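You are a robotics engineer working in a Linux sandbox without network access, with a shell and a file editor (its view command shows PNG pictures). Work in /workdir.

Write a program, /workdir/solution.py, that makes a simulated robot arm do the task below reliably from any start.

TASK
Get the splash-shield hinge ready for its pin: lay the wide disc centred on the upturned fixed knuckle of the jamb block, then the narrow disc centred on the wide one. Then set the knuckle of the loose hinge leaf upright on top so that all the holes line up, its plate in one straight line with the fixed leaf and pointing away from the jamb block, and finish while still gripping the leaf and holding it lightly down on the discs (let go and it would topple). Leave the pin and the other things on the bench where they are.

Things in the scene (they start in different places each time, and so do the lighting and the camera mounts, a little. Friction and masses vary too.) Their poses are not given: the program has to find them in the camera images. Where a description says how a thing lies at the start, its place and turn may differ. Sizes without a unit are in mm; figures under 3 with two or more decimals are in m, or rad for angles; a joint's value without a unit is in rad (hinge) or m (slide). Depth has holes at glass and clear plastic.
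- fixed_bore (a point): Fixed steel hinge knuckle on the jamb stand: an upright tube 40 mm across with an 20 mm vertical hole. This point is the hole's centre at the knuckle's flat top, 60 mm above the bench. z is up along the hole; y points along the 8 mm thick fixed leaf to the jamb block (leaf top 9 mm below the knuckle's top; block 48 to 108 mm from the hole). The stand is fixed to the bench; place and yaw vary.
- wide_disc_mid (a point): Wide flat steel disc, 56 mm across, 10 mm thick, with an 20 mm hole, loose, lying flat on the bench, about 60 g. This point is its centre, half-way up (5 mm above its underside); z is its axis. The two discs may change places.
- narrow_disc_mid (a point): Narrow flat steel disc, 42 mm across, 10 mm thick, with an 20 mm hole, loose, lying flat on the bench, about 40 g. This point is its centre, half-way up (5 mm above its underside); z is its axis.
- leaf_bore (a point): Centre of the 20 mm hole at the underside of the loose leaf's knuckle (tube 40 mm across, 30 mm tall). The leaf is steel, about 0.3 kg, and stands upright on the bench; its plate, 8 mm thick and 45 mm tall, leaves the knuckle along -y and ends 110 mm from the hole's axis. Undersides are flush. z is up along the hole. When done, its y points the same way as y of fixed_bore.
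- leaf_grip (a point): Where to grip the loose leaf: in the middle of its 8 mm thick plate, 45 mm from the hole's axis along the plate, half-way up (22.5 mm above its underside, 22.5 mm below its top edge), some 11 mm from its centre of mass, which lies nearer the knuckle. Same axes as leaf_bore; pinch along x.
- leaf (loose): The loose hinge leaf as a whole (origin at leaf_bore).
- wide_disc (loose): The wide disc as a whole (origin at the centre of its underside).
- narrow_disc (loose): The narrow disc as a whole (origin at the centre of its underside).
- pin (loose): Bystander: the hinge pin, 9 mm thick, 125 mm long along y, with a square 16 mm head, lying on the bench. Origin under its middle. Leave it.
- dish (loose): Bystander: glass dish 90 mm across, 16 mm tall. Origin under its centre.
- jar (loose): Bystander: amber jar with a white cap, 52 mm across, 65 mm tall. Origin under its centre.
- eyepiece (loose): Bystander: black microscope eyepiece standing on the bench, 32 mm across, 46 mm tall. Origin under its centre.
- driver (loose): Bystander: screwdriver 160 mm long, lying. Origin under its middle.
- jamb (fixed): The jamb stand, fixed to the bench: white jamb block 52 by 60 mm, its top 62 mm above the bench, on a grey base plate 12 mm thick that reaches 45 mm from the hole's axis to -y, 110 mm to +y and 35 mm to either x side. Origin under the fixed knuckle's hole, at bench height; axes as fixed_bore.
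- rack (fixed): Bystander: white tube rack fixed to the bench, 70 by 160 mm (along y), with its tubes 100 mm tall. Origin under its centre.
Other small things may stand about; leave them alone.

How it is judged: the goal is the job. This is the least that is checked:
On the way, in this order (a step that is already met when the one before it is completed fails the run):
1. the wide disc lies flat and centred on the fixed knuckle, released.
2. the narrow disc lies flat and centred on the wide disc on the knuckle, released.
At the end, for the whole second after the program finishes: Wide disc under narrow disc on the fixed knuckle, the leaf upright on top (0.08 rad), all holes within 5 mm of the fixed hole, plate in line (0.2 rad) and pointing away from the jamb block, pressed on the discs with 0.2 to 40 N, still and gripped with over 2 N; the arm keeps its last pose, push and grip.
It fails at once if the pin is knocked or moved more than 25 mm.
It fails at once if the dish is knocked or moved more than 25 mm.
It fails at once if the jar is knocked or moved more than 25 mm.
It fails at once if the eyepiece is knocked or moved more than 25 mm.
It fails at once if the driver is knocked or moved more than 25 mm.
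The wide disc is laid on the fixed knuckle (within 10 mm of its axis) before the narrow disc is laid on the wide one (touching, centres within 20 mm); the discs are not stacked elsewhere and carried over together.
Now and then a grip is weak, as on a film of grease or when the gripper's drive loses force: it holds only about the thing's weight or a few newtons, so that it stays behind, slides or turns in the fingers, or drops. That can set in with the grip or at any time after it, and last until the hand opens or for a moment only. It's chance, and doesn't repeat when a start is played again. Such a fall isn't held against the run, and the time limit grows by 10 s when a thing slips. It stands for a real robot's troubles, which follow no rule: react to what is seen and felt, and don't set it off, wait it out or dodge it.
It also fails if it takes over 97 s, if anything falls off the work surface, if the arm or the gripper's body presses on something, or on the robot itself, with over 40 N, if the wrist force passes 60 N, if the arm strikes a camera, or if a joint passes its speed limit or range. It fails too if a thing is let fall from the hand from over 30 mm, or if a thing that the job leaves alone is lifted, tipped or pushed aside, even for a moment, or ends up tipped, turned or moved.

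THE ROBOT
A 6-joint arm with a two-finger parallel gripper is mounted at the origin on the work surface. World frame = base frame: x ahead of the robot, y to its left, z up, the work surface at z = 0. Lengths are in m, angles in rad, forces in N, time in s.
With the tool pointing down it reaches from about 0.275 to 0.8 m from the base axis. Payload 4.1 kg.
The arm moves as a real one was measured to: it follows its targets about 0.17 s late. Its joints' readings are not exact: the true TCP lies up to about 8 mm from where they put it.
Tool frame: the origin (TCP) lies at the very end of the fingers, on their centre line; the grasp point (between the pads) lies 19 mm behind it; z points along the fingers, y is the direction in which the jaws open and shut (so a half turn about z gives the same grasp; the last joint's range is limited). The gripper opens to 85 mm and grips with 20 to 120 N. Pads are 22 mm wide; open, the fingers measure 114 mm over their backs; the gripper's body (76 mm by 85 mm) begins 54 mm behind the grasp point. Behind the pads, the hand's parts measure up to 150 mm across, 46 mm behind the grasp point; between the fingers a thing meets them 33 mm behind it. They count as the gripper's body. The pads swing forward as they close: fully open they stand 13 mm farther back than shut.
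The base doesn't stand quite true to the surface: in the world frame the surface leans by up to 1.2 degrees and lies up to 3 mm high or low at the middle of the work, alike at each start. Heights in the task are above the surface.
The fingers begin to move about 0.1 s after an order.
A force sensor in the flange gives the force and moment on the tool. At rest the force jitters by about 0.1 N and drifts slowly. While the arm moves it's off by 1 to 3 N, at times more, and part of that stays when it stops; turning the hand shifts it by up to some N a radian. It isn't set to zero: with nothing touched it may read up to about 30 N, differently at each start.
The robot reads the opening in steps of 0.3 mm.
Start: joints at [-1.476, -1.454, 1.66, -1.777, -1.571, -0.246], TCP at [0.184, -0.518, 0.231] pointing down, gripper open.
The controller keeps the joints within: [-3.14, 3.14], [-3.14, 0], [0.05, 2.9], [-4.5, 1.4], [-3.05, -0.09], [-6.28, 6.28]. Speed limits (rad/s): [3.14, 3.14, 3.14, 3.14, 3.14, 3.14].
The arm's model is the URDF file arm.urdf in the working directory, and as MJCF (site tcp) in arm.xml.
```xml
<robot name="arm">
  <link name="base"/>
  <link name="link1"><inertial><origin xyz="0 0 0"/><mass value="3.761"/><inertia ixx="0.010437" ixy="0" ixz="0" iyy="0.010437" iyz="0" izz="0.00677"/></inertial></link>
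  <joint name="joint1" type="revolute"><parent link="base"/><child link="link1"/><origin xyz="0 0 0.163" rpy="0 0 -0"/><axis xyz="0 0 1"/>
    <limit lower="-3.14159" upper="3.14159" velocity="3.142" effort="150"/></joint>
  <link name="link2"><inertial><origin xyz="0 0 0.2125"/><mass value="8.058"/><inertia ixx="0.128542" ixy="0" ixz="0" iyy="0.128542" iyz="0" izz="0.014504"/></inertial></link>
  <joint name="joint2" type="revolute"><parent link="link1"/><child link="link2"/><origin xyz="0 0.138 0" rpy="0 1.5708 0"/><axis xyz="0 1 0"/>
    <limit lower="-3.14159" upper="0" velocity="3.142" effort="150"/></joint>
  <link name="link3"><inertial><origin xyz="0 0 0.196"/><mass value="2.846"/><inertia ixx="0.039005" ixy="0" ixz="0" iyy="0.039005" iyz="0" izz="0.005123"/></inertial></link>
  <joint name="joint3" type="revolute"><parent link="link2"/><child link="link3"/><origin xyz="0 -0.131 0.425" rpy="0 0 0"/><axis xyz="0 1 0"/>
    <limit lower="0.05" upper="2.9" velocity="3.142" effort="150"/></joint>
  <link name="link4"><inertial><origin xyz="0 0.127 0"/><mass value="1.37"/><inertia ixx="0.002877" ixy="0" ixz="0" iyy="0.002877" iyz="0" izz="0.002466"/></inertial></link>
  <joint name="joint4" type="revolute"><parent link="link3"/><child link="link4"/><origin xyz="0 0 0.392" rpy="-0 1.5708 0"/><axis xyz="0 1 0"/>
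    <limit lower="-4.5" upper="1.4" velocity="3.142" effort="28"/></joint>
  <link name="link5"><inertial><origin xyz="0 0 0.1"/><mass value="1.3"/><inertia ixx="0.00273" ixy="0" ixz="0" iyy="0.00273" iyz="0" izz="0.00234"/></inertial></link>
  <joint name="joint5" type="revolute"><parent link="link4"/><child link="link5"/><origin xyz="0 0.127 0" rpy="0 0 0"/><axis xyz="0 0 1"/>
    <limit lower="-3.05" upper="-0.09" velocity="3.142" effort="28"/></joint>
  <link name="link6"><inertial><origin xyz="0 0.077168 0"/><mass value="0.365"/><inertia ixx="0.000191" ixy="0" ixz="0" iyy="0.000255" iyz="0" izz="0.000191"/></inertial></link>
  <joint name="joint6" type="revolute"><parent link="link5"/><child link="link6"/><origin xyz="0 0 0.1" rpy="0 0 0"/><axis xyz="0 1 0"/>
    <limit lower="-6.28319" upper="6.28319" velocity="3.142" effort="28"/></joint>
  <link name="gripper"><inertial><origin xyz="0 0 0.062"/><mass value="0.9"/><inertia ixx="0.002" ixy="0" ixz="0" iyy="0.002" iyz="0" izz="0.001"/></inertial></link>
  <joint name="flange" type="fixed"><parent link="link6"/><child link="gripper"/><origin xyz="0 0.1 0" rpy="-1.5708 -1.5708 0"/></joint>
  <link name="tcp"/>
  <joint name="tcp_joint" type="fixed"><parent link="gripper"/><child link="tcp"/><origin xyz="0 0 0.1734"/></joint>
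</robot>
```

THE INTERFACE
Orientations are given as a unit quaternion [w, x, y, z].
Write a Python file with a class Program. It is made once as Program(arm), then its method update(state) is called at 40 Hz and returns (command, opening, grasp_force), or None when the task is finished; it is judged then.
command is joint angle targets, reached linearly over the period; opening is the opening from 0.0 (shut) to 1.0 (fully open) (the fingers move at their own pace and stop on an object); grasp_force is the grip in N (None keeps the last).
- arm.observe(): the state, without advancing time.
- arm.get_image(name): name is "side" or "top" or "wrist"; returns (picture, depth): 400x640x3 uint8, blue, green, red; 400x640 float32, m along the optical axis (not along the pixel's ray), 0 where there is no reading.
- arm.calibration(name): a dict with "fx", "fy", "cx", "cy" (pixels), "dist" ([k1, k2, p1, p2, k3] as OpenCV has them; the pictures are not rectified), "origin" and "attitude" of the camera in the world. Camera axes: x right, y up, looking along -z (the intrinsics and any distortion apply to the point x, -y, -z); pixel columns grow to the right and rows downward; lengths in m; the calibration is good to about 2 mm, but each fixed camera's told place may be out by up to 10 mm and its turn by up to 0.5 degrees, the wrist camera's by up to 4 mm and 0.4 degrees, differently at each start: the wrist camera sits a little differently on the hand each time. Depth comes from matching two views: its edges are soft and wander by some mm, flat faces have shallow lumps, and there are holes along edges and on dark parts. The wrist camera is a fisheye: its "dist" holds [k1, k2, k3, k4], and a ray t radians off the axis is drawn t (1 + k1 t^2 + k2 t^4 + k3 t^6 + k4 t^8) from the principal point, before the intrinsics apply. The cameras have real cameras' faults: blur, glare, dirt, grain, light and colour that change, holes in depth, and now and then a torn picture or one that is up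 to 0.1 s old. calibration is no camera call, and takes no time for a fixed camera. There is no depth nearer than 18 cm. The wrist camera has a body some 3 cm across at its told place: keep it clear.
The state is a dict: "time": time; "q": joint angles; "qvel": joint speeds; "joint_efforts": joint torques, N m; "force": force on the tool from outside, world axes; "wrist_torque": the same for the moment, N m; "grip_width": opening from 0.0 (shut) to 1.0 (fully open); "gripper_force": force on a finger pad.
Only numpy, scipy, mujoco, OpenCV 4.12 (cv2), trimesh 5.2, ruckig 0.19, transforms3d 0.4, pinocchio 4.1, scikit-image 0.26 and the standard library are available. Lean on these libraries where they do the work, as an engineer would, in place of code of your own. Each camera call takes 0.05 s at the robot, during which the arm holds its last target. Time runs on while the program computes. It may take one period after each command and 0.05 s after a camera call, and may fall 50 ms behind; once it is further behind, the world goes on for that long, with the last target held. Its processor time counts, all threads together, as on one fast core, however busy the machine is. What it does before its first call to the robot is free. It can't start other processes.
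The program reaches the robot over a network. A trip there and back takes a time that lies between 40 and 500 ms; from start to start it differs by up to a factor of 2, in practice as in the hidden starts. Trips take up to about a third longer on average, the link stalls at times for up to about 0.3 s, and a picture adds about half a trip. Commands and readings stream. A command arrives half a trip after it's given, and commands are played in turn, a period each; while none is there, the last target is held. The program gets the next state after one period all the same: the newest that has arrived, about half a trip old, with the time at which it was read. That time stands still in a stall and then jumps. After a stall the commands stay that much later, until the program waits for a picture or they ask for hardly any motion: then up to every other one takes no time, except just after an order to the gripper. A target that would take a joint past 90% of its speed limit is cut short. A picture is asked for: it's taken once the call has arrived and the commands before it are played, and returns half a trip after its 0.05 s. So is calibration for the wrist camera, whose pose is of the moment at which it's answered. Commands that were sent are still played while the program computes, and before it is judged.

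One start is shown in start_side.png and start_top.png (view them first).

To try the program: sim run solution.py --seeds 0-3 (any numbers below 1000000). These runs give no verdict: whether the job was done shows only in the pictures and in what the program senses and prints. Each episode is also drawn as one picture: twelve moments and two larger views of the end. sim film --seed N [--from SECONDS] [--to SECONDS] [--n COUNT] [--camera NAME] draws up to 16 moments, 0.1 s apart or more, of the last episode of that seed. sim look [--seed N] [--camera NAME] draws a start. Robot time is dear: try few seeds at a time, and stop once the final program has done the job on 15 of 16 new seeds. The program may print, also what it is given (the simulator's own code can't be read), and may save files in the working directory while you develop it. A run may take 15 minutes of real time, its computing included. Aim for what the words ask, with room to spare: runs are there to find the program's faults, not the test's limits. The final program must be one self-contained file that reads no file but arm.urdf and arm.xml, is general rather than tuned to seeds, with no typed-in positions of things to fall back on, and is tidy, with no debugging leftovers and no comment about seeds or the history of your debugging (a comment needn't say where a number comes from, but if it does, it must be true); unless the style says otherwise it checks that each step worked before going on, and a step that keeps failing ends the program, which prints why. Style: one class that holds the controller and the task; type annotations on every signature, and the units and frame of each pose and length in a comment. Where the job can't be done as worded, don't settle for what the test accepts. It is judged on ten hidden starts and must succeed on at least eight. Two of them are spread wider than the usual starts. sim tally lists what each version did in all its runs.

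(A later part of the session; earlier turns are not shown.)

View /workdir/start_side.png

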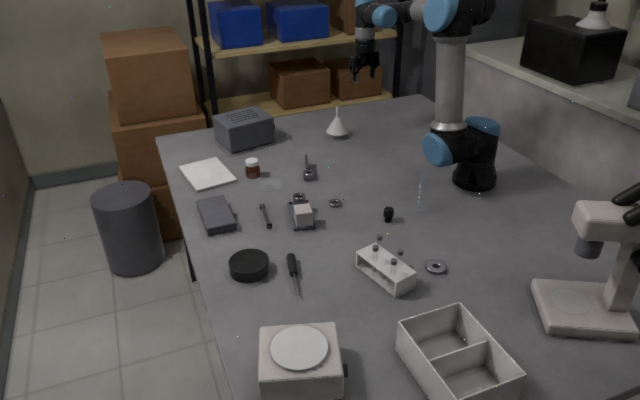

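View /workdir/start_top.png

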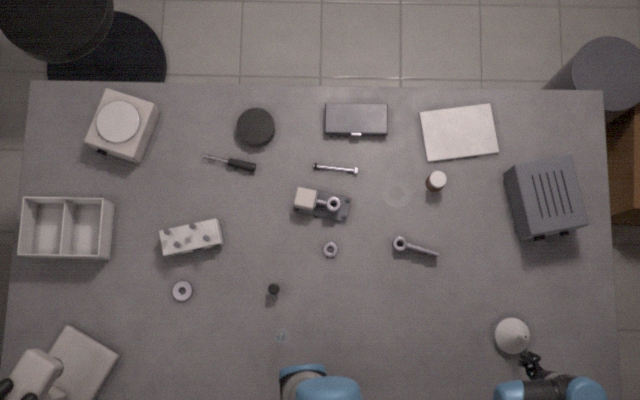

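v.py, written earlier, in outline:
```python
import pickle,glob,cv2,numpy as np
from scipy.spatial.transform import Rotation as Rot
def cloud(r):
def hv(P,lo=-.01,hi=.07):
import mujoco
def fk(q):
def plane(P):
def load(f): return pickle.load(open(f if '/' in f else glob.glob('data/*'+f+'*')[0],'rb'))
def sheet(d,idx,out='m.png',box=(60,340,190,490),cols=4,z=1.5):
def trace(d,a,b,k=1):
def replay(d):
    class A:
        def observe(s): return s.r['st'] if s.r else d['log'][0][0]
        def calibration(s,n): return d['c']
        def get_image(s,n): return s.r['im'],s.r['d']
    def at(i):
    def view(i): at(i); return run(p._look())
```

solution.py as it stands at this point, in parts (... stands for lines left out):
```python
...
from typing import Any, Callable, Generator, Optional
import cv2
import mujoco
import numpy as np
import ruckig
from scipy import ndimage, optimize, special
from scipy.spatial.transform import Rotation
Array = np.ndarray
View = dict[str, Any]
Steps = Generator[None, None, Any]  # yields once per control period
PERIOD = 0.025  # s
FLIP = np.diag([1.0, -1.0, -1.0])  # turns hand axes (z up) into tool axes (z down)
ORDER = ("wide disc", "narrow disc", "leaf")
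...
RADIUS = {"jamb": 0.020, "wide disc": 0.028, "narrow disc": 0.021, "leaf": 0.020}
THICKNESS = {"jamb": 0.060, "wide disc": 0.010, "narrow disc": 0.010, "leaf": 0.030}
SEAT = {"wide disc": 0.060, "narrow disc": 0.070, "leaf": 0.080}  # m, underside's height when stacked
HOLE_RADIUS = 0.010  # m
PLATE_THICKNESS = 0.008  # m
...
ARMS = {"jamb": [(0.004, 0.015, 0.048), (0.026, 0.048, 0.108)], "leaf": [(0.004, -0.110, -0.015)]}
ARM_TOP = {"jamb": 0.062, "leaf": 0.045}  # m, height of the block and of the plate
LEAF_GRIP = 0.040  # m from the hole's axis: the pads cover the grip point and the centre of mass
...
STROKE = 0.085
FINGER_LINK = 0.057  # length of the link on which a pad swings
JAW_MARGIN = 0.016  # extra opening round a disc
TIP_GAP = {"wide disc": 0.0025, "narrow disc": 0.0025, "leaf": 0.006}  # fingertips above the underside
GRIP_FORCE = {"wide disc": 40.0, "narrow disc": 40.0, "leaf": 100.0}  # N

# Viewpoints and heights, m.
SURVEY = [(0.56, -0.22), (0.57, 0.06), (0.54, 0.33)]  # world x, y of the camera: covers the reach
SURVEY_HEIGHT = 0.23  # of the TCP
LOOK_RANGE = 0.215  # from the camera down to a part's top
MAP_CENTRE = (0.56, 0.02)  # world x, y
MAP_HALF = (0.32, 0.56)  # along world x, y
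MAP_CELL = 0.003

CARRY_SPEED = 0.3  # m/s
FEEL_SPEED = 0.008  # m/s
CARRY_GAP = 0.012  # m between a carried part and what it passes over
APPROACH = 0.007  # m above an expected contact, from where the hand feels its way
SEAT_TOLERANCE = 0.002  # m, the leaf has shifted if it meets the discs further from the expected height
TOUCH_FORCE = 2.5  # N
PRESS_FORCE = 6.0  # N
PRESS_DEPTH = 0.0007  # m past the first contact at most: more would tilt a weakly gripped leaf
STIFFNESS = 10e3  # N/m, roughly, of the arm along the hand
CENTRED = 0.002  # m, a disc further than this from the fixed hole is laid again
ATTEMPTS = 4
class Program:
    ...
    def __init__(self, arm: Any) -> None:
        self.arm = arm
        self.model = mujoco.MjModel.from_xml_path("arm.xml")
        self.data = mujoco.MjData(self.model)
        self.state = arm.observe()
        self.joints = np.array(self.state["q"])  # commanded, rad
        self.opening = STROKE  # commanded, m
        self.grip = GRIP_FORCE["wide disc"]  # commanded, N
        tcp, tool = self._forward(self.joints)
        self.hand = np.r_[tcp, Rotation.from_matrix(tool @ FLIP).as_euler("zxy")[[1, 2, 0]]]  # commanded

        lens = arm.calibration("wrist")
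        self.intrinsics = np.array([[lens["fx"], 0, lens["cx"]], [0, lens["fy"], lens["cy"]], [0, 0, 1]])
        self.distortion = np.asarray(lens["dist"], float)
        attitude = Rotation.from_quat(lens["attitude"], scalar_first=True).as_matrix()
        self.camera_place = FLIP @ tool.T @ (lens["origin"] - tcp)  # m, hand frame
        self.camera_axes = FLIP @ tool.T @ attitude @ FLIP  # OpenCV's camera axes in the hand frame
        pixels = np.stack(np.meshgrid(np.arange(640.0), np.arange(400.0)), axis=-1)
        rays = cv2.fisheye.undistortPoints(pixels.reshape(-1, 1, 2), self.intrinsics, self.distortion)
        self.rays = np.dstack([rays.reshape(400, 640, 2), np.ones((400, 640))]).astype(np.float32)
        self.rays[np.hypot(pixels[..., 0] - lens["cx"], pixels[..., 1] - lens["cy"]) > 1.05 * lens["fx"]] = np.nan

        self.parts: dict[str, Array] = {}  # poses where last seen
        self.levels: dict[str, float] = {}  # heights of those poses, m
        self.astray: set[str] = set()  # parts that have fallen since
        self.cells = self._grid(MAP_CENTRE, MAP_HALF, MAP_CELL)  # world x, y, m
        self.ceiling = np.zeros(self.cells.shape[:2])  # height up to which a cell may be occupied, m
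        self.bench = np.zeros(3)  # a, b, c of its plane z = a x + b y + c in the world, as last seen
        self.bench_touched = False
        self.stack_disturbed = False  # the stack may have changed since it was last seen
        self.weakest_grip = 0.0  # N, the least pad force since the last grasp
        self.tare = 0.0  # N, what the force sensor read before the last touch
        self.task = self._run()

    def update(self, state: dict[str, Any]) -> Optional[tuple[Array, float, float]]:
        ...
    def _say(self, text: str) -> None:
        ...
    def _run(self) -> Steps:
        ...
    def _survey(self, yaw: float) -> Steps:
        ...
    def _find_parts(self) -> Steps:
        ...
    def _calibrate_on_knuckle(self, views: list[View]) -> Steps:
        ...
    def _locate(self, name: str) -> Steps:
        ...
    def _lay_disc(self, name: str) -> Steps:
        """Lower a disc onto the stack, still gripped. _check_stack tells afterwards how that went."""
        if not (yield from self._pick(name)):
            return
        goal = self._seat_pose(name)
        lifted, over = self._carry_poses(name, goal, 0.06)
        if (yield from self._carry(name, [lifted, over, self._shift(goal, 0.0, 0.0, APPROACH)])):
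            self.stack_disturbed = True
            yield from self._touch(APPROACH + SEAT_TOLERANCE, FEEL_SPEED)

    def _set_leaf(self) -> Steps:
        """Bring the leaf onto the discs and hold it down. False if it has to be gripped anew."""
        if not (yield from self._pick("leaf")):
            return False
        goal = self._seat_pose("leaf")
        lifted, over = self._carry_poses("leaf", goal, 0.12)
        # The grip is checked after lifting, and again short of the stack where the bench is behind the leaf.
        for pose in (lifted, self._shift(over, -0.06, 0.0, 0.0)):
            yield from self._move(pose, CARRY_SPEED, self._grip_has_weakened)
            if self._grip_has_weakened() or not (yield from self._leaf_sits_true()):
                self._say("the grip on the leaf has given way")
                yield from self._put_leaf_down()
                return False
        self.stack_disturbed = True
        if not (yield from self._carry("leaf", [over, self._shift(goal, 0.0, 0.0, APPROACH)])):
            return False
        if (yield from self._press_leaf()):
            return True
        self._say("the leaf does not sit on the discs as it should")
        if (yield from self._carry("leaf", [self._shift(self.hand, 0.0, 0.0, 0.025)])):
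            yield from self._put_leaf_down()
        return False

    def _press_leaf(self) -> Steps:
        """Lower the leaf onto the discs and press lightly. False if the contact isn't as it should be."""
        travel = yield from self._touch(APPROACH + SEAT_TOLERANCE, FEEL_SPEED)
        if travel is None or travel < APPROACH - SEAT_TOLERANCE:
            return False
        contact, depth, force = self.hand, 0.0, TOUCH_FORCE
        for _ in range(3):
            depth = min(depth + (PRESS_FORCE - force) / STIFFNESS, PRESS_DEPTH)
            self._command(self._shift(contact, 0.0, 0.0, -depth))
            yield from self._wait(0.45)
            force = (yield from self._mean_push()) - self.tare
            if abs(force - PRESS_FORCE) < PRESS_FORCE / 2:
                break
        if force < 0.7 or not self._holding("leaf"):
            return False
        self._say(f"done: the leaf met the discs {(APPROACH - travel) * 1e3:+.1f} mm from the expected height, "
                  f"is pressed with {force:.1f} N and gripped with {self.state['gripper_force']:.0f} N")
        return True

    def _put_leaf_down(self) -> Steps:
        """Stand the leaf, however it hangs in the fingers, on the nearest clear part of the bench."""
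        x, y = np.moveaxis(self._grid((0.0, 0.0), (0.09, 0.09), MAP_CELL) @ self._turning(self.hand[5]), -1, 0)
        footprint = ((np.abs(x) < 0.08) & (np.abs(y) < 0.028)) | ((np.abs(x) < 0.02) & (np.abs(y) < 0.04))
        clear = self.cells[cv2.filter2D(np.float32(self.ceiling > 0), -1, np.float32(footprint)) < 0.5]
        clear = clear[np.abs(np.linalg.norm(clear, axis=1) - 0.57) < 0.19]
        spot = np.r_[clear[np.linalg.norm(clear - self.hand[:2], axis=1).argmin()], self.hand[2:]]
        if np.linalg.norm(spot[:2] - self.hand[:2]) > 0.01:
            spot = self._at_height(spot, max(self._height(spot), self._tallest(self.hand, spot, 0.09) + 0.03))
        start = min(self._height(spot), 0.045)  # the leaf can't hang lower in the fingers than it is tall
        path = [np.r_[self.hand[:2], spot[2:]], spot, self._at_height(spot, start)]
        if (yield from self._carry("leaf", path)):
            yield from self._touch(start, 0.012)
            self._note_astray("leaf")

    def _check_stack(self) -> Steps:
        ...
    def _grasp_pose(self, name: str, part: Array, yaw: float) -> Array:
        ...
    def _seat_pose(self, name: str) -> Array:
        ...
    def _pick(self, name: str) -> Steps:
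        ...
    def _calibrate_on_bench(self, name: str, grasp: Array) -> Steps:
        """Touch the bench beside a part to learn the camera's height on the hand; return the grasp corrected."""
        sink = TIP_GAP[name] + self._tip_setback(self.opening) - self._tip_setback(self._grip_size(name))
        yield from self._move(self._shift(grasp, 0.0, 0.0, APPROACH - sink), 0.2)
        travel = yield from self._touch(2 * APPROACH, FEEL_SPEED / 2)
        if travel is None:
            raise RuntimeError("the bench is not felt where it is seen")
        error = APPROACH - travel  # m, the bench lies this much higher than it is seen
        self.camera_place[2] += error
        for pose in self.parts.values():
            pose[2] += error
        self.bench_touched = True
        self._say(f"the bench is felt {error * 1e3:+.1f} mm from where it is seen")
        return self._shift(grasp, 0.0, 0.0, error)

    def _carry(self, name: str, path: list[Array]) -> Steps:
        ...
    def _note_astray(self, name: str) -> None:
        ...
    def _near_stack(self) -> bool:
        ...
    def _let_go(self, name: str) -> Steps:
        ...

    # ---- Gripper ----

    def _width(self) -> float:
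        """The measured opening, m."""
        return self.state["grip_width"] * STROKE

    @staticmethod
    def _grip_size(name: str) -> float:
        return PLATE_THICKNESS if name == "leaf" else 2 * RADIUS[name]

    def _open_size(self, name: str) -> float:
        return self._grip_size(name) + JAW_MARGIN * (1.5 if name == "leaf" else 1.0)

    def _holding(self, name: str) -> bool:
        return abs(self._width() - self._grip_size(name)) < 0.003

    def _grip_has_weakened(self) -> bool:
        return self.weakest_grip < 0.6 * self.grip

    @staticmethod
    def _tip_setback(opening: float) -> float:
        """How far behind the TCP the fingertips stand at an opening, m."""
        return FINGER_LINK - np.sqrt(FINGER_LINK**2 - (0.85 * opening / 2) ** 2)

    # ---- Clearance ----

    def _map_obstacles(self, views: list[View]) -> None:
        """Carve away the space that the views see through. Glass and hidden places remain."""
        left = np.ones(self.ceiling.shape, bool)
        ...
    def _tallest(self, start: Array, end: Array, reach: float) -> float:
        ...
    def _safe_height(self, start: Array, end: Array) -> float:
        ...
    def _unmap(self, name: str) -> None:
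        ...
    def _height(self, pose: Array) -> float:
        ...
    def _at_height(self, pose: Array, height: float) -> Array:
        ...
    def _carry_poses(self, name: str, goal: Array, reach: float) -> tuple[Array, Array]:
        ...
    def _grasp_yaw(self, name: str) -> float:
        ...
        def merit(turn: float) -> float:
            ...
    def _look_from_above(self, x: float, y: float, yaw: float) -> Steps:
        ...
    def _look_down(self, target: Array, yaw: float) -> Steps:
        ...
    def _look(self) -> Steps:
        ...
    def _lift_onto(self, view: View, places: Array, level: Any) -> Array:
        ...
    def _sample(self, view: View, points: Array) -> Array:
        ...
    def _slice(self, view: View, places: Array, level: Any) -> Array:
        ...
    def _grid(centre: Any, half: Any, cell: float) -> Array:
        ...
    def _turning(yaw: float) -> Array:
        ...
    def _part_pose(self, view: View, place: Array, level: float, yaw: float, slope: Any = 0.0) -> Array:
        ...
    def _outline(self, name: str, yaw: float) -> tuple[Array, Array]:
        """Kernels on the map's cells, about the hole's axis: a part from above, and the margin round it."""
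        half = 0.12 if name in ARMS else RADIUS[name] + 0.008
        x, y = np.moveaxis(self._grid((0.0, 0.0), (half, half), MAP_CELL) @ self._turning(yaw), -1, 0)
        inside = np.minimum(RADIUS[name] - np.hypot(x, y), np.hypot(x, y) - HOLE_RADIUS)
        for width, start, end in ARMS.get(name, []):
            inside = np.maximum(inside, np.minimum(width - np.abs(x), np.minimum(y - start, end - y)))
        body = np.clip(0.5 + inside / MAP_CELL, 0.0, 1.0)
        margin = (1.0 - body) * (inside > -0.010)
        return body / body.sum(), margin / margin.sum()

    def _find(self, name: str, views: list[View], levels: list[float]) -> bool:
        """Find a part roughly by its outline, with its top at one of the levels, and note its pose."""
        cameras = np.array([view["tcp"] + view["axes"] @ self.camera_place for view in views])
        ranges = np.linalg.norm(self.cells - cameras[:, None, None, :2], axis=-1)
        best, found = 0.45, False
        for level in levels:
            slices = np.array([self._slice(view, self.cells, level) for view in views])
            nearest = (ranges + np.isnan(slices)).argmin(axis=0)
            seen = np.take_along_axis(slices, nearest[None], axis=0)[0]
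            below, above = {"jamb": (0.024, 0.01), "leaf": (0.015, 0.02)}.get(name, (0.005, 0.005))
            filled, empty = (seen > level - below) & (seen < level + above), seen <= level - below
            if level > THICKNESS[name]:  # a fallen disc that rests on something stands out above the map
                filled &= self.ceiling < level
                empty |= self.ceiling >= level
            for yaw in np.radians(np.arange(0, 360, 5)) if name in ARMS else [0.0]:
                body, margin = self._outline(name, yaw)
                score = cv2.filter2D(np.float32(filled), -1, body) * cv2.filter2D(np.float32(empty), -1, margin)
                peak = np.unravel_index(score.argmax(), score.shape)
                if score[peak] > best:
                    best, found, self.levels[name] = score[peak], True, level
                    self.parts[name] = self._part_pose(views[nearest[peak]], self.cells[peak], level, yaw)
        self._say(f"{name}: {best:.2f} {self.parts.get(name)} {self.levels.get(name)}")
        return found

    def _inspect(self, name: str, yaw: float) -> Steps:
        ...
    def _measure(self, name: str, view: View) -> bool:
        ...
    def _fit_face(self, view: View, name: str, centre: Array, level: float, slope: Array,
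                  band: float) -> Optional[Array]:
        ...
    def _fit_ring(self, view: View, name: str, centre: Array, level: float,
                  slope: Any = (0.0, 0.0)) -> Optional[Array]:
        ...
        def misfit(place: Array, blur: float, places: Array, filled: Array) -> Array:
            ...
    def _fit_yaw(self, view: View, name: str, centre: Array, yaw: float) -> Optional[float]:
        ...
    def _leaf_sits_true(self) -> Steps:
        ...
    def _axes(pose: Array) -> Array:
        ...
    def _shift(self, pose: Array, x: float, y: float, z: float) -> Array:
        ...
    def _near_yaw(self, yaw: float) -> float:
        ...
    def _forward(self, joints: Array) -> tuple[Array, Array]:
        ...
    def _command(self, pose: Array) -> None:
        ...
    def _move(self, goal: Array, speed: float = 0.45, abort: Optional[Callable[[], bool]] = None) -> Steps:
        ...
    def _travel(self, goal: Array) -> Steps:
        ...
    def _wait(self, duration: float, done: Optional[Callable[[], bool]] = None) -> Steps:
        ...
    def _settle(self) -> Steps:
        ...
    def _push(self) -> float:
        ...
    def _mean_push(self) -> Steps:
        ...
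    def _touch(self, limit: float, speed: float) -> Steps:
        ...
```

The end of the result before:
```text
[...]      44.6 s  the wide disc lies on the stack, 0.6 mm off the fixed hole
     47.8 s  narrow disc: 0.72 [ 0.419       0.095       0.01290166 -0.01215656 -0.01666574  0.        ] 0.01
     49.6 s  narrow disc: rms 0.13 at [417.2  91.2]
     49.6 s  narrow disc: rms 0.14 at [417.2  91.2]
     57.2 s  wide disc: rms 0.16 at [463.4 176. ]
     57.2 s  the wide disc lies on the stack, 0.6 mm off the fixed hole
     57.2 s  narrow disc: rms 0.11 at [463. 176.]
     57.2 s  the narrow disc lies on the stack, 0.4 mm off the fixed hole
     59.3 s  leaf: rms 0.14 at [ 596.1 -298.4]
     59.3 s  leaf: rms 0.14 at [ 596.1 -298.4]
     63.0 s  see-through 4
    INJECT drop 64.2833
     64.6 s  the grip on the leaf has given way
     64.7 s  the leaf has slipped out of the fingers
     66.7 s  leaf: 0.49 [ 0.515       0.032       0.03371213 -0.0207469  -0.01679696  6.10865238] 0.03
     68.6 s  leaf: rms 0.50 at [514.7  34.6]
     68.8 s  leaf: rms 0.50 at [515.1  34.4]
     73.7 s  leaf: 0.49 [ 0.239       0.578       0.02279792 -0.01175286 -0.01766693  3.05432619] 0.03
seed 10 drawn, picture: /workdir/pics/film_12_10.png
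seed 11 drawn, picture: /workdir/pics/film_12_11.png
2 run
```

```bash
cd /workdir; sim film --seed 11 --from 64.2 --to 65.4 --n 12 --camera wrist; python3 -c "
from v import *
d=load('r217334'); n=len(d['rec']); print(n); sheet(d,[n-7,n-6,n-1],cols=3,box=(60,260,220,440),z=2.4)"
```

View /workdir/m.png

View /workdir/pics/film_12_11.png

```text
picture: /workdir/pics/part_0_11.png
32
```

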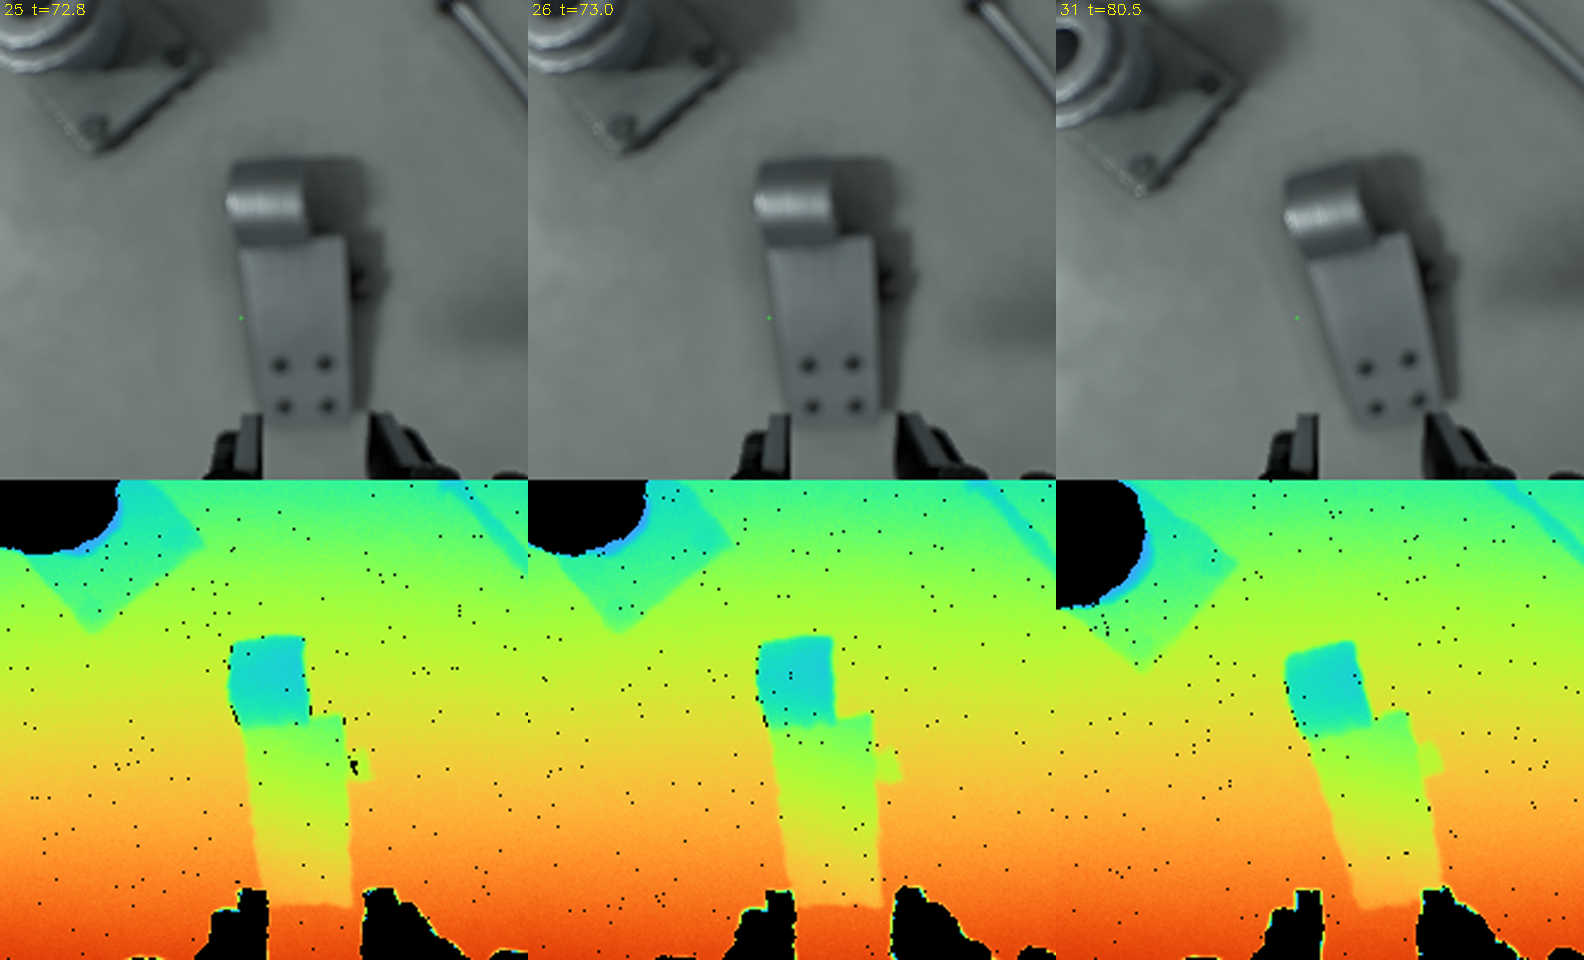

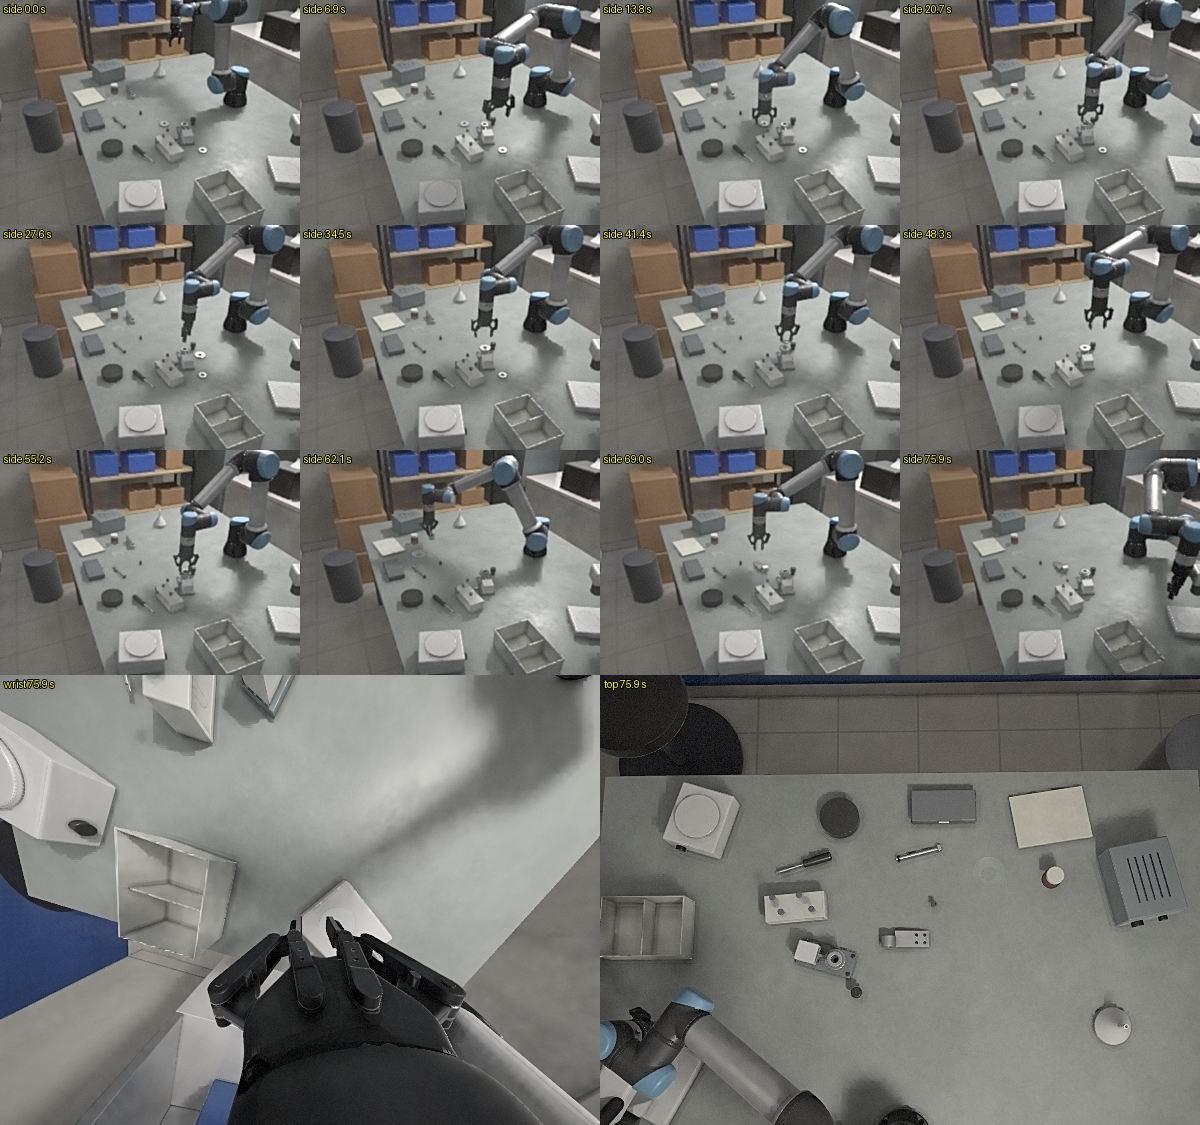

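```bash
cd /workdir; python3 - <<'E'
import re
s=open('solution.py').read()
def rep(a,b):
    global s
    assert s.count(a)==1,(a,s.count(a)); s=s.replace(a,b)
rep('''                body, margin = self._outline(name, yaw)
                score = cv2.filter2D(np.float32(filled), -1, body) * cv2.filter2D(np.float32(empty), -1, margin)
''','''                body, margin = self._outline(name, yaw)
                score = self._correlate(filled, body) * self._correlate(empty, margin) * self.workable
''')
rep('best, found = 0.45, False','best, found = 0.52, False')
rep('''    def _find(self''','''    @staticmethod
    def _correlate(mask: Array, kernel: Array) -> Array:
        return cv2.filter2D(np.float32(mask), -1, np.float32(kernel), borderType=cv2.BORDER_CONSTANT)

    def _find(self''')
rep('''        clear = self.cells[cv2.filter2D(np.float32(self.ceiling > 0), -1, np.float32(footprint)) < 0.5]
        clear = clear[np.abs(np.linalg.norm(clear, axis=1) - 0.57) < 0.19]
''','''        clear = self.cells[self.workable & (self._correlate(self.ceiling == 0, footprint) > footprint.sum() - 0.5)]
''')
rep('''        self.ceiling = np.zeros''','''        distance, bearing = np.linalg.norm(self.cells, axis=-1), np.arctan2(self.cells[..., 1], self.cells[..., 0])
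        self.workable = (distance > REACH[0]) & (distance < REACH[1]) & (np.abs(bearing) < SECTOR)
        self.ceiling = np.zeros''')
rep('''MAP_CELL = 0.003
''','''MAP_CELL = 0.003
REACH = (0.29, 0.82)  # from the base's axis; parts are only sought within it
SECTOR = 1.0  # rad to either side of world x, likewise
''')
rep('''            yield from self._touch(APPROACH + SEAT_TOLERANCE, FEEL_SPEED)

''','''            yield from self._touch(APPROACH + SEAT_TOLERANCE, FEEL_SPEED)
            self._note_astray(name)

''')
rep('''            self.stack_disturbed = True
            yield from self._touch(APPROACH''','''            yield from self._touch(APPROACH''')
rep('APPROACH = 0.007','APPROACH = 0.005')
rep('SEAT_TOLERANCE =','BENCH_APPROACH = 0.007  # m, likewise while the camera\'s height on the hand is still uncertain\nSEAT_TOLERANCE =')
rep('0.0, 0.0, APPROACH - sink)','0.0, 0.0, BENCH_APPROACH - sink)')
rep('_touch(2 * APPROACH,','_touch(2 * BENCH_APPROACH,')
rep('error = APPROACH - travel','error = BENCH_APPROACH - travel')
open('solution.py','w').write(s)
E
cat solution.py dbg.py > dev.py; sim run dev.py --seeds 20-27 > out.txt; grep -v "rms 0.[01].* at\|cam \[" out.txt | cut -c1-130
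```

```text
seed 20: ran (47.96 s, 0.88 s of it while the program computed)
  peaks (forces smoothed over 0.04 s; joint_speed as a share of its limit): {'wrist_N': 11.05, 'joint_speed': 0.67}
  printed:
      5.8 s  jamb: 0.77 [ 0.689       0.02        0.06771051 -0.00739744 -0.01539328  0.        ] 0.06
      5.8 s  wide disc: 0.85 [ 0.56       -0.124       0.01834636 -0.01331431 -0.01450964  0.        ] 0.01
      5.8 s  narrow disc: 0.86 [ 0.443       0.299       0.01091803 -0.00222326 -0.01375518  0.        ] 0.01
      5.8 s  leaf: 0.62 [ 0.458      -0.343       0.03978228 -0.01331431 -0.01450964  0.        ] 0.03
     11.1 s  the camera sits [ 1.1 -1.4] mm from its told place
     17.5 s  the bench is felt -1.3 mm from where it is seen
     24.3 s  the wide disc lies on the stack, 0.7 mm off the fixed hole
     34.6 s  the wide disc lies on the stack, 0.7 mm off the fixed hole
     34.6 s  the narrow disc lies on the stack, 0.6 mm off the fixed hole
     41.0 s  see-through 1
     43.4 s  see-through 1
     46.6 s  done: the leaf met the discs +0.1 mm from the expected height, is pressed with 4.7 N and gripped with 100 N
    saved data/r217544_21924.pkl
seed 21: ran (45.35 s, 1.18 s of it while the program computed)
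  peaks (forces smoothed over 0.04 s; joint_speed as a share of its limit): {'wrist_N': 14.75, 'joint_speed': 0.67}
  printed:
      5.5 s  jamb: 0.78 [ 6.80000000e-01  2.00000000e-03  6.51458520e-02 -1.21576992e-02
     -9.30650703e-03  6.02138592e+00] 0.06
      5.5 s  wide disc: 0.89 [ 0.5         0.038       0.01303293 -0.0121577  -0.00930651  0.        ] 0.01
      5.5 s  narrow disc: 0.81 [ 0.386       0.2         0.00980582 -0.00701818 -0.00742757  0.        ] 0.01
      5.5 s  leaf: 0.81 [ 0.572      -0.238       0.03793179 -0.01808338 -0.00853589  6.02138592] 0.03
     11.3 s  the camera sits [-0.6 -0.9] mm from its told place
     17.2 s  the bench is felt -0.0 mm from where it is seen
     23.7 s  the wide disc lies on the stack, 0.5 mm off the fixed hole
     33.8 s  the wide disc lies on the stack, 0.5 mm off the fixed hole
     33.8 s  the narrow disc lies on the stack, 0.6 mm off the fixed hole
     39.2 s  see-through 2
     40.9 s  see-through 0
     44.0 s  done: the leaf met the discs +0.3 mm from the expected height, is pressed with 4.8 N and gripped with 100 N
    saved data/r217531_21930.pkl
seed 22: ran (46.36 s, 1.1 s of it while the program computed)
  peaks (forces smoothed over 0.04 s; joint_speed as a share of its limit): {'wrist_N': 13.27, 'joint_speed': 0.67}
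  printed:
      6.0 s  jamb: 0.69 [ 0.677       0.179       0.06234251 -0.01436971 -0.01217194  0.08726646] 0.06
      6.0 s  wide disc: 0.86 [ 0.56        0.05        0.01277215 -0.01436971 -0.01217194  0.        ] 0.01
      6.0 s  narrow disc: 0.82 [ 0.515       0.239       0.00995936 -0.00895273 -0.01053769  0.        ] 0.01
      6.0 s  leaf: 0.77 [ 0.533      -0.202       0.03618948 -0.02022755 -0.01122502  0.        ] 0.03
     11.5 s  the camera sits [ 1.8 -0.6] mm from its told place
     17.4 s  the bench is felt +1.2 mm from where it is seen
     24.2 s  the wide disc lies on the stack, 0.4 mm off the fixed hole
     33.5 s  the wide disc lies on the stack, 0.5 mm off the fixed hole
     33.5 s  the narrow disc lies on the stack, 0.5 mm off the fixed hole
     39.3 s  see-through 0
     41.7 s  see-through 0
     45.0 s  done: the leaf met the discs +0.2 mm from the expected height, is pressed with 5.0 N and gripped with 100 N
    saved data/r217537_21928.pkl
seed 23: ran (61.4 s, 1.64 s of it while the program computed)
  peaks (forces smoothed over 0.04 s; joint_speed as a share of its limit): {'wrist_N': 13.14, 'joint_speed': 0.68}
  printed:
      5.6 s  jamb: 0.82 [ 0.563       0.083       0.06856567 -0.00748538 -0.01031342  6.02138592] 0.06
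      5.6 s  wide disc: 0.84 [ 0.479       0.362       0.0148704  -0.00264452 -0.00884063  0.        ] 0.01
      5.6 s  narrow disc: 0.81 [ 0.47        0.014       0.01812299 -0.00748538 -0.01031342  0.        ] 0.01
      5.6 s  leaf: 0.79 [ 0.605      -0.247       0.04366546 -0.01349548 -0.00962321  6.02138592] 0.03
     11.1 s  the camera sits [ 2.1 -0.5] mm from its told place
     19.0 s  the bench is felt -4.3 mm from where it is seen
     20.2 s  the wide disc has slipped out of the fingers
     22.6 s  wide disc: 0.85 [ 0.479       0.359       0.01058759 -0.01328007 -0.01291926  0.        ] 0.01
     32.4 s  the wide disc lies on the stack, 0.3 mm off the fixed hole
     41.6 s  the wide disc lies on the stack, 0.2 mm off the fixed hole
     41.6 s  the narrow disc lies on the stack, 0.4 mm off the fixed hole
     45.8 s  the grip on the leaf has given way
     49.3 s  leaf: 0.79 [ 0.605      -0.253       0.03869221 -0.02530497 -0.01191746  6.02138592] 0.03
     55.1 s  see-through 5
     57.0 s  see-through 8
     60.0 s  done: the leaf met the discs -0.1 mm from the expected height, is pressed with 5.7 N and gripped with 100 N
    saved data/r217586_21927.pkl
seed 24: ran (43.86 s, 1.3 s of it while the program computed)
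  peaks (forces smoothed over 0.04 s; joint_speed as a share of its limit): {'wrist_N': 9.64, 'joint_speed': 0.68}
  printed:
      5.5 s  jamb: 0.66 [ 0.647       0.164       0.06353027 -0.0134361  -0.01590843  0.        ] 0.06
      5.5 s  wide disc: 0.86 [ 0.563       0.308       0.01088148 -0.0082107  -0.01409559  0.        ] 0.01
      5.5 s  narrow disc: 0.76 [ 0.548       0.05        0.01348701 -0.0134361  -0.01590843  0.        ] 0.01
      5.5 s  leaf: 0.76 [ 0.512      -0.211       0.036817   -0.01918491 -0.01507366  5.67232007] 0.03
     10.9 s  the camera sits [-2.1 -4.3] mm from its told place
     16.6 s  the bench is felt +0.7 mm from where it is seen
     23.3 s  the wide disc lies on the stack, 0.4 mm off the fixed hole
     32.2 s  the wide disc lies on the stack, 0.2 mm off the fixed hole
     32.2 s  the narrow disc lies on the stack, 0.5 mm off the fixed hole
     37.6 s  see-through 0
     39.8 s  see-through 1
     42.5 s  done: the leaf met the discs +0.2 mm from the expected height, is pressed with 5.3 N and gripped with 100 N
    saved data/r217641_24288.pkl
seed 25: ran (62.75 s, 2.14 s of it while the program computed)
  peaks (forces smoothed over 0.04 s; joint_speed as a share of its limit): {'wrist_N': 11.42, 'joint_speed': 0.67}
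  printed:
      5.5 s  jamb: 0.78 [ 0.68        0.029       0.06625434 -0.01411597 -0.01704525  6.19591884] 0.06
      5.5 s  wide disc: 0.83 [ 0.533       0.215       0.01149468 -0.00921813 -0.01565252  0.        ] 0.01
      5.5 s  narrow disc: 0.82 [ 0.461      -0.133       0.01464652 -0.02026387 -0.0164593   0.        ] 0.01
      5.5 s  leaf: 0.70 [ 0.65       -0.199       0.03909521 -0.02026387 -0.0164593   0.61086524] 0.03
     11.6 s  the camera sits [ 2.3 -4.2] mm from its told place
     17.7 s  the bench is felt -0.1 mm from where it is seen
     24.4 s  the wide disc lies on the stack, 0.3 mm off the fixed hole
     34.4 s  the wide disc lies on the stack, 0.1 mm off the fixed hole
     34.4 s  the narrow disc lies on the stack, 0.4 mm off the fixed hole
     38.5 s  the grip on the leaf has given way
     41.8 s  leaf: 0.75 [ 0.644      -0.202       0.03771789 -0.01888732 -0.0071847   0.61086524] 0.03
     45.9 s  the grip on the leaf has given way
     51.6 s  leaf: 0.77 [ 0.647      -0.205       0.03775632 -0.0189232  -0.00709842  0.61086524] 0.03
     56.9 s  see-through 7
     58.5 s  see-through 1
     61.4 s  done: the leaf met the discs +0.1 mm from the expected height, is pressed with 5.7 N and gripped with 100 N
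    saved data/r217696_24396.pkl
seed 26: ran (59.28 s, 1.45 s of it while the program computed)
  peaks (forces smoothed over 0.04 s; joint_speed as a share of its limit): {'wrist_N': 10.49, 'joint_speed': 0.67}
  printed:
      5.4 s  jamb: 0.70 [ 0.647       0.098       0.06550662 -0.0090512  -0.01593119  0.08726646] 0.06
      5.4 s  wide disc: 0.83 [ 0.506      -0.085       0.01591749 -0.01483464 -0.01519716  0.        ] 0.01
      5.4 s  narrow disc: 0.81 [ 0.362       0.296       0.00879242 -0.00382788 -0.01454212  0.        ] 0.01
      5.4 s  leaf: 0.63 [ 0.461      -0.265       0.03790399 -0.01483464 -0.01519716  0.08726646] 0.03
     10.6 s  the camera sits [ 3.7 -2.1] mm from its told place
     16.7 s  the bench is felt -0.5 mm from where it is seen
     18.5 s  the wide disc has slipped out of the fingers
     20.6 s  wide disc: 0.88 [ 0.494      -0.094       0.01520938 -0.02168221 -0.00913149  0.        ] 0.01
     30.3 s  the wide disc lies on the stack, 0.5 mm off the fixed hole
     40.2 s  the wide disc lies on the stack, 0.6 mm off the fixed hole
     40.2 s  the narrow disc lies on the stack, 0.9 mm off the fixed hole
     44.6 s  the grip on the leaf has given way
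     47.7 s  leaf: 0.84 [ 0.455      -0.271       0.03737893 -0.02510393 -0.00691858  0.17453293] 0.03
     53.0 s  see-through 6
     55.2 s  see-through 1
     57.9 s  done: the leaf met the discs +0.1 mm from the expected height, is pressed with 4.9 N and gripped with 99 N
    saved data/r217712_24504.pkl
seed 27: ran (47.51 s, 1.28 s of it while the program computed)
  peaks (forces smoothed over 0.04 s; joint_speed as a share of its limit): {'wrist_N': 11.85, 'joint_speed': 0.67}
  printed:
      5.5 s  jamb: 0.73 [ 0.707       0.092       0.06525373 -0.01342839 -0.00879312  6.19591884] 0.06
      5.5 s  wide disc: 0.84 [ 0.368       0.422       0.00924427 -0.00849757 -0.00686266  0.        ] 0.01
      5.5 s  narrow disc: 0.82 [ 0.569       0.038       0.01476543 -0.01342839 -0.00879312  0.        ] 0.01
      5.5 s  leaf: 0.74 [ 0.626      -0.232       0.03930705 -0.01923546 -0.00799105  0.08726646] 0.03
     11.0 s  the camera sits [0.2 1.6] mm from its told place
     19.0 s  the bench is felt +0.5 mm from where it is seen
     26.9 s  the wide disc lies on the stack, 0.4 mm off the fixed hole
     36.0 s  the wide disc lies on the stack, 0.5 mm off the fixed hole
     36.0 s  the narrow disc lies on the stack, 0.5 mm off the fixed hole
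     41.5 s  see-through 7
     43.4 s  see-through 6
     46.1 s  done: the leaf met the discs +0.0 mm from the expected height, is pressed with 5.6 N and gripped with 100 N
    saved data/r217709_25528.pkl
seed 20 drawn, picture: /workdir/pics/film_20_20.png
seed 21 drawn, picture: /workdir/pics/film_20_21.png
seed 22 drawn, picture: /workdir/pics/film_20_22.png
seed 23 drawn, picture: /workdir/pics/film_20_23.png
seed 24 drawn, picture: /workdir/pics/film_20_24.png
seed 25 drawn, picture: /workdir/pics/film_20_25.png
seed 26 drawn, picture: /workdir/pics/film_20_26.png
seed 27 drawn, picture: /workdir/pics/film_20_27.png
8 run
```

```bash
cd /workdir; cat > t4.py <<'E'
from v import *
for f in sorted(glob.glob('data/r*'))[1:]:
    d=load(f); S,p,at,view=replay(d); V=[view(i) for i in range(3)]; row=[]
    out=[]; p._say=lambda t: out.append(float(t.split(':')[1].split()[0]))
    import inspect
    W=p.workable.copy()
    for n in S.RADIUS:
        p.workable=W; p._find(n,V,[S.THICKNESS[n]]); p.workable=W&(np.linalg.norm(p.cells-p.parts[n][:2],axis=-1)>(.14 if n in S.ARMS else .03)); p._find(n,V,[S.THICKNESS[n]])
    print(f[5:12],out,p.parts['jamb'][:2])
E
cp solution.py keep.py; sed -i 's/best, found = 0.52/best, found = 0.0/' solution.py; OMP_NUM_THREADS=1 python3 t4.py
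sed -i 's/margin = (1.0 - body) \* (inside > -0.010)/margin = (inside < -0.004) \& (inside > -0.013) if name in ARMS else (1.0 - body) * (inside > -0.010)/; s/half = 0.12 if/half = 0.123 if/' solution.py; echo; OMP_NUM_THREADS=1 python3 t4.py; cp keep.py solution.py
python3 -c "
from v import *
trace(load('r217696'),45.0,49.8,5); print(); trace(load('r217712'),17.5,18.7,4)"
```

```text
r216595 [0.7, 0.6, 0.86, 0.42, 0.79, 0.47, 0.81, 0.45] [0.638 0.299]
r216598 [0.8, 0.65, 0.87, 0.44, 0.83, 0.43, 0.81, 0.44] [0.671 0.215]
r216646 [0.78, 0.65, 0.86, 0.52, 0.75, 0.5, 0.76, 0.46] [0.659 0.152]
r216697 [0.68, 0.62, 0.85, 0.46, 0.81, 0.46, 0.8, 0.43] [0.686 0.329]
r216752 [0.62, 0.57, 0.82, 0.47, 0.83, 0.48, 0.8, 0.42] [0.716 0.272]
r216771 [0.67, 0.58, 0.87, 0.46, 0.83, 0.44, 0.81, 0.46] [0.731 0.251]
r217148 [0.63, 0.58, 0.87, 0.55, 0.8, 0.46, 0.7, 0.44] [0.644 0.302]
r217164 [0.68, 0.59, 0.85, 0.43, 0.8, 0.44, 0.7, 0.47] [0.611 0.311]
r217334 [0.79, 0.64, 0.88, 0.44, 0.83, 0.44, 0.75, 0.43] [0.686 0.23 ]
r217531 [0.78, 0.63, 0.89, 0.5, 0.81, 0.43, 0.81, 0.45] [0.722 0.152]
r217537 [0.69, 0.63, 0.86, 0.44, 0.82, 0.48, 0.77, 0.44] [0.665 0.335]
r217544 [0.77, 0.64, 0.85, 0.48, 0.86, 0.48, 0.62, 0.45] [0.695 0.173]
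r217586 [0.82, 0.65, 0.84, 0.43, 0.81, 0.52, 0.79, 0.45] [0.596 0.233]
r217641 [0.66, 0.64, 0.86, 0.42, 0.76, 0.5, 0.76, 0.44] [0.641 0.32 ]
r217696 [0.78, 0.64, 0.83, 0.43, 0.82, 0.46, 0.69, 0.46] [0.695 0.182]
r217709 [0.73, 0.62, 0.84, 0.42, 0.82, 0.42, 0.74, 0.46] [0.728 0.245]
r217712 [0.7, 0.6, 0.83, 0.47, 0.81, 0.41, 0.63, 0.46] [0.632 0.266]

r216595 [0.88, 0.66, 0.86, 0.42, 0.79, 0.47, 0.93, 0.52] [0.644 0.29 ]
r216598 [0.95, 0.7, 0.87, 0.44, 0.83, 0.43, 0.98, 0.51] [0.665 0.215]
r216646 [0.92, 0.69, 0.86, 0.52, 0.75, 0.5, 0.92, 0.5] [0.659 0.152]
r216697 [0.85, 0.67, 0.85, 0.46, 0.81, 0.46, 0.92, 0.53] [0.689 0.329]
r216752 [0.87, 0.67, 0.82, 0.47, 0.83, 0.48, 0.91, 0.46] [0.707 0.266]
r216771 [0.89, 0.66, 0.87, 0.46, 0.83, 0.44, 0.93, 0.51] [0.731 0.254]
r217148 [0.88, 0.67, 0.87, 0.55, 0.8, 0.46, 0.94, 0.55] [0.653 0.296]
r217164 [0.86, 0.64, 0.85, 0.43, 0.8, 0.44, 0.92, 0.52] [0.617 0.305]
r217334 [0.95, 0.7, 0.88, 0.44, 0.83, 0.44, 0.89, 0.49] [0.686 0.23 ]
r217531 [0.96, 0.69, 0.89, 0.5, 0.81, 0.43, 0.93, 0.54] [0.722 0.152]
r217537 [0.89, 0.69, 0.86, 0.44, 0.82, 0.48, 0.91, 0.49] [0.665 0.335]
r217544 [0.96, 0.69, 0.85, 0.48, 0.86, 0.48, 0.88, 0.5] [0.695 0.173]
r217586 [0.89, 0.67, 0.84, 0.43, 0.81, 0.52, 0.93, 0.52] [0.596 0.233]
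r217641 [0.84, 0.68, 0.86, 0.42, 0.76, 0.5, 0.94, 0.53] [0.641 0.32 ]
r217696 [0.95, 0.7, 0.83, 0.43, 0.82, 0.46, 0.92, 0.51] [0.695 0.182]
r217709 [0.93, 0.69, 0.84, 0.42, 0.82, 0.42, 0.9, 0.5] [0.722 0.245]
r217712 [0.88, 0.68, 0.83, 0.47, 0.81, 0.41, 0.87, 0.53] [0.626 0.257]
45.042 cmd 14.42 z 15.35 [ 2.1 -8.3  0.7] [ 0.268  0.042 -0.118] w 32.0 g 0.0
45.167 cmd 14.42 z 14.61 [ 2.3 -8.3  0.7] [ 0.265  0.042 -0.117] w 32.0 g 0.0
45.292 cmd 14.42 z 14.46 [ 2.1 -8.2  0.8] [ 0.26   0.045 -0.119] w 32.0 g 0.0
45.417 cmd 14.42 z 14.45 [ 2.1 -8.   0.6] [ 0.262  0.047 -0.116] w 26.1 g 0.0
45.542 cmd 14.42 z 14.43 [ 3.3 -7.   1.1] [ 0.891 -0.779 -0.22 ] w 7.7 g 13.3
45.667 cmd 14.45 z 14.57 [ 2.4 -8.   2.2] [ 0.309 -0.027 -0.113] w 6.7 g 99.5
45.783 cmd 19.48 z 14.57 [ 2.4 -8.4  2.1] [ 0.309 -0.026 -0.118] w 6.7 g 99.5
45.917 cmd 41.17 z 14.84 [ 1.9 -8.2 -3.1] [ 0.242  0.03  -0.12 ] w 6.7 g 98.8
46.042 cmd 41.17 z 21.69 [ 1.9 -7.6 -3.9] [ 0.238  0.027 -0.115] w 6.7 g 100.9
46.167 cmd 41.17 z 35.26 [ 2.3 -8.8 -1.6] [ 0.24   0.015 -0.117] w 6.7 g 101.0
46.292 cmd 41.17 z 39.67 [ 2.3 -8.2 -2.5] [ 0.235  0.035 -0.123] w 6.7 g 101.0
46.358 cmd 41.17 z 40.31 [ 1.8 -8.4 -2.3] [ 0.232  0.018 -0.116] w 6.7 g 101.0
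46.542 cmd 41.17 z 40.76 [ 1.9 -7.9 -2.8] [ 0.227  0.024 -0.109] w 6.7 g 101.0
46.667 cmd 39.97 z 40.80 [ 1.9 -7.9 -2.8] [ 0.227  0.02  -0.115] w 6.7 g 101.0
46.792 cmd 38.47 z 40.57 [ 2.4 -8.1 -2.5] [ 0.23   0.02  -0.116] w 6.7 g 101.0
46.917 cmd 37.13 z 39.48 [ 2.3 -8.9 -2.8] [ 0.243  0.02  -0.12 ] w 6.7 g 101.0
47.042 cmd 35.74 z 38.14 [ 1.8 -8.8 -2.7] [ 0.242  0.028 -0.121] w 6.7 g 101.0
47.167 cmd 34.41 z 36.81 [ 2.4 -8.8 -2.5] [ 0.235  0.031 -0.122] w 6.7 g 101.0
47.292 cmd 33.07 z 35.47 [ 2.1 -8.4 -2.5] [ 0.239  0.032 -0.115] w 6.7 g 101.0
47.417 cmd 31.77 z 34.11 [ 2.3 -8.6 -2.4] [ 0.241  0.035 -0.118] w 6.7 g 101.0
47.542 cmd 30.38 z 32.77 [ 1.5 -8.8 -2.2] [ 0.234  0.017 -0.113] w 6.7 g 101.0
47.667 cmd 29.05 z 31.44 [ 2.1 -8.3 -2.3] [ 0.244  0.021 -0.12 ] w 6.7 g 101.0
47.792 cmd 27.69 z 30.09 [ 2.1 -8.9 -2.4] [ 0.243  0.016 -0.113] w 6.7 g 101.0
47.917 cmd 26.44 z 28.75 [ 2.4 -8.2 -2.9] [ 0.234  0.021 -0.111] w 6.7 g 101.0
48.042 cmd 25.13 z 27.52 [ 2.1 -8.6 -2.2] [ 0.234  0.022 -0.115] w 6.7 g 101.0
48.167 cmd 23.89 z 26.29 [ 2.5 -8.6 -1.9] [ 0.232  0.018 -0.114] w 6.7 g 101.0
48.283 cmd 22.68 z 25.08 [ 1.9 -8.  -2.3] [ 0.226  0.017 -0.112] w 6.7 g 101.0
48.417 cmd 21.36 z 23.76 [ 2.1 -8.1 -2.5] [ 0.232  0.015 -0.117] w 6.7 g 101.0
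48.542 cmd 20.09 z 22.49 [ 1.9 -8.2 -2.4] [ 0.241  0.015 -0.121] w 6.7 g 101.0
48.667 cmd 18.84 z 21.24 [ 1.9 -8.2 -1.8] [ 0.241  0.    -0.114] w 6.7 g 101.0
48.792 cmd 17.58 z 19.98 [ 2.1 -8.1 -2.1] [ 0.237  0.011 -0.111] w 6.7 g 101.0
48.917 cmd 16.30 z 18.70 [ 1.8 -8.  -1.5] [ 0.245  0.009 -0.108] w 6.7 g 101.0
49.050 cmd 15.06 z 17.45 [ 0.8 -8.3  2.9] [ 0.461  0.339 -0.087] w 6.7 g 101.8
49.167 cmd 17.38 z 17.05 [-0.3 -7.6 11.5] [ 1.028  0.844 -0.039] w 6.7 g 103.5
49.292 cmd 17.38 z 17.18 [ 2.3 -8.7  1.1] [ 0.248  0.047 -0.11 ] w 10.4 g 0.0
49.417 cmd 17.38 z 17.22 [ 1.8 -8.5  1.1] [ 0.266  0.033 -0.108] w 28.5 g 0.0
49.542 cmd 21.77 z 17.34 [ 1.7 -8.3  1. ] [ 0.264  0.034 -0.114] w 32.0 g 0.0
49.667 cmd 47.43 z 17.54 [ 1.9 -8.2  0.8] [ 0.261  0.036 -0.11 ] w 32.0 g 0.0
49.792 cmd 82.54 z 23.25 [ 3.1 -8.8 -1.1] [ 0.266  0.056 -0.118] w 32.0 g 0.0

17.517 cmd 2.20 z 2.19 [ 5.4 -3.2 -6.9] [0.247 0.116 0.092] w 72.0 g 0.0
17.617 cmd 2.20 z 2.20 [ 5.5 -3.4 -6.9] [0.254 0.113 0.096] w 68.6 g 0.0
17.717 cmd 2.20 z 2.21 [ 0.9 -0.9 14.4] [ 0.728  1.298 -0.001] w 54.4 g 18.9
17.817 cmd 2.20 z 2.71 [ 4.8 -3.1  1.4] [0.307 0.417 0.08 ] w 53.3 g 40.4
17.908 cmd 3.70 z 2.71 [ 4.9 -2.9  1.3] [0.306 0.405 0.089] w 53.3 g 40.4
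18.017 cmd 13.76 z 2.74 [ 5.6 -3.3 -0.3] [0.231 0.173 0.084] w 53.3 g 40.6
18.117 cmd 34.04 z 3.74 [ 5.3 -3.3 -8.4] [0.252 0.12  0.106] w 53.1 g 42.0
18.208 cmd 56.90 z 9.95 [ 4.4 -3.  -9.1] [0.257 0.126 0.094] w 53.1 g 42.0
18.317 cmd 73.42 z 26.38 [ 4.9 -4.  -7.6] [0.251 0.117 0.107] w 53.1 g 42.0
18.417 cmd 78.95 z 46.47 [ 5.2 -2.7 -7. ] [0.224 0.094 0.099] w 53.1 g 42.0
18.517 cmd 79.24 z 64.05 [ 5.2 -2.1 -5. ] [0.228 0.105 0.094] w 53.1 g 42.0
18.608 cmd 79.24 z 73.45 [ 5.6 -3.1 -6.5] [0.255 0.122 0.098] w 53.9 g 19.3
```

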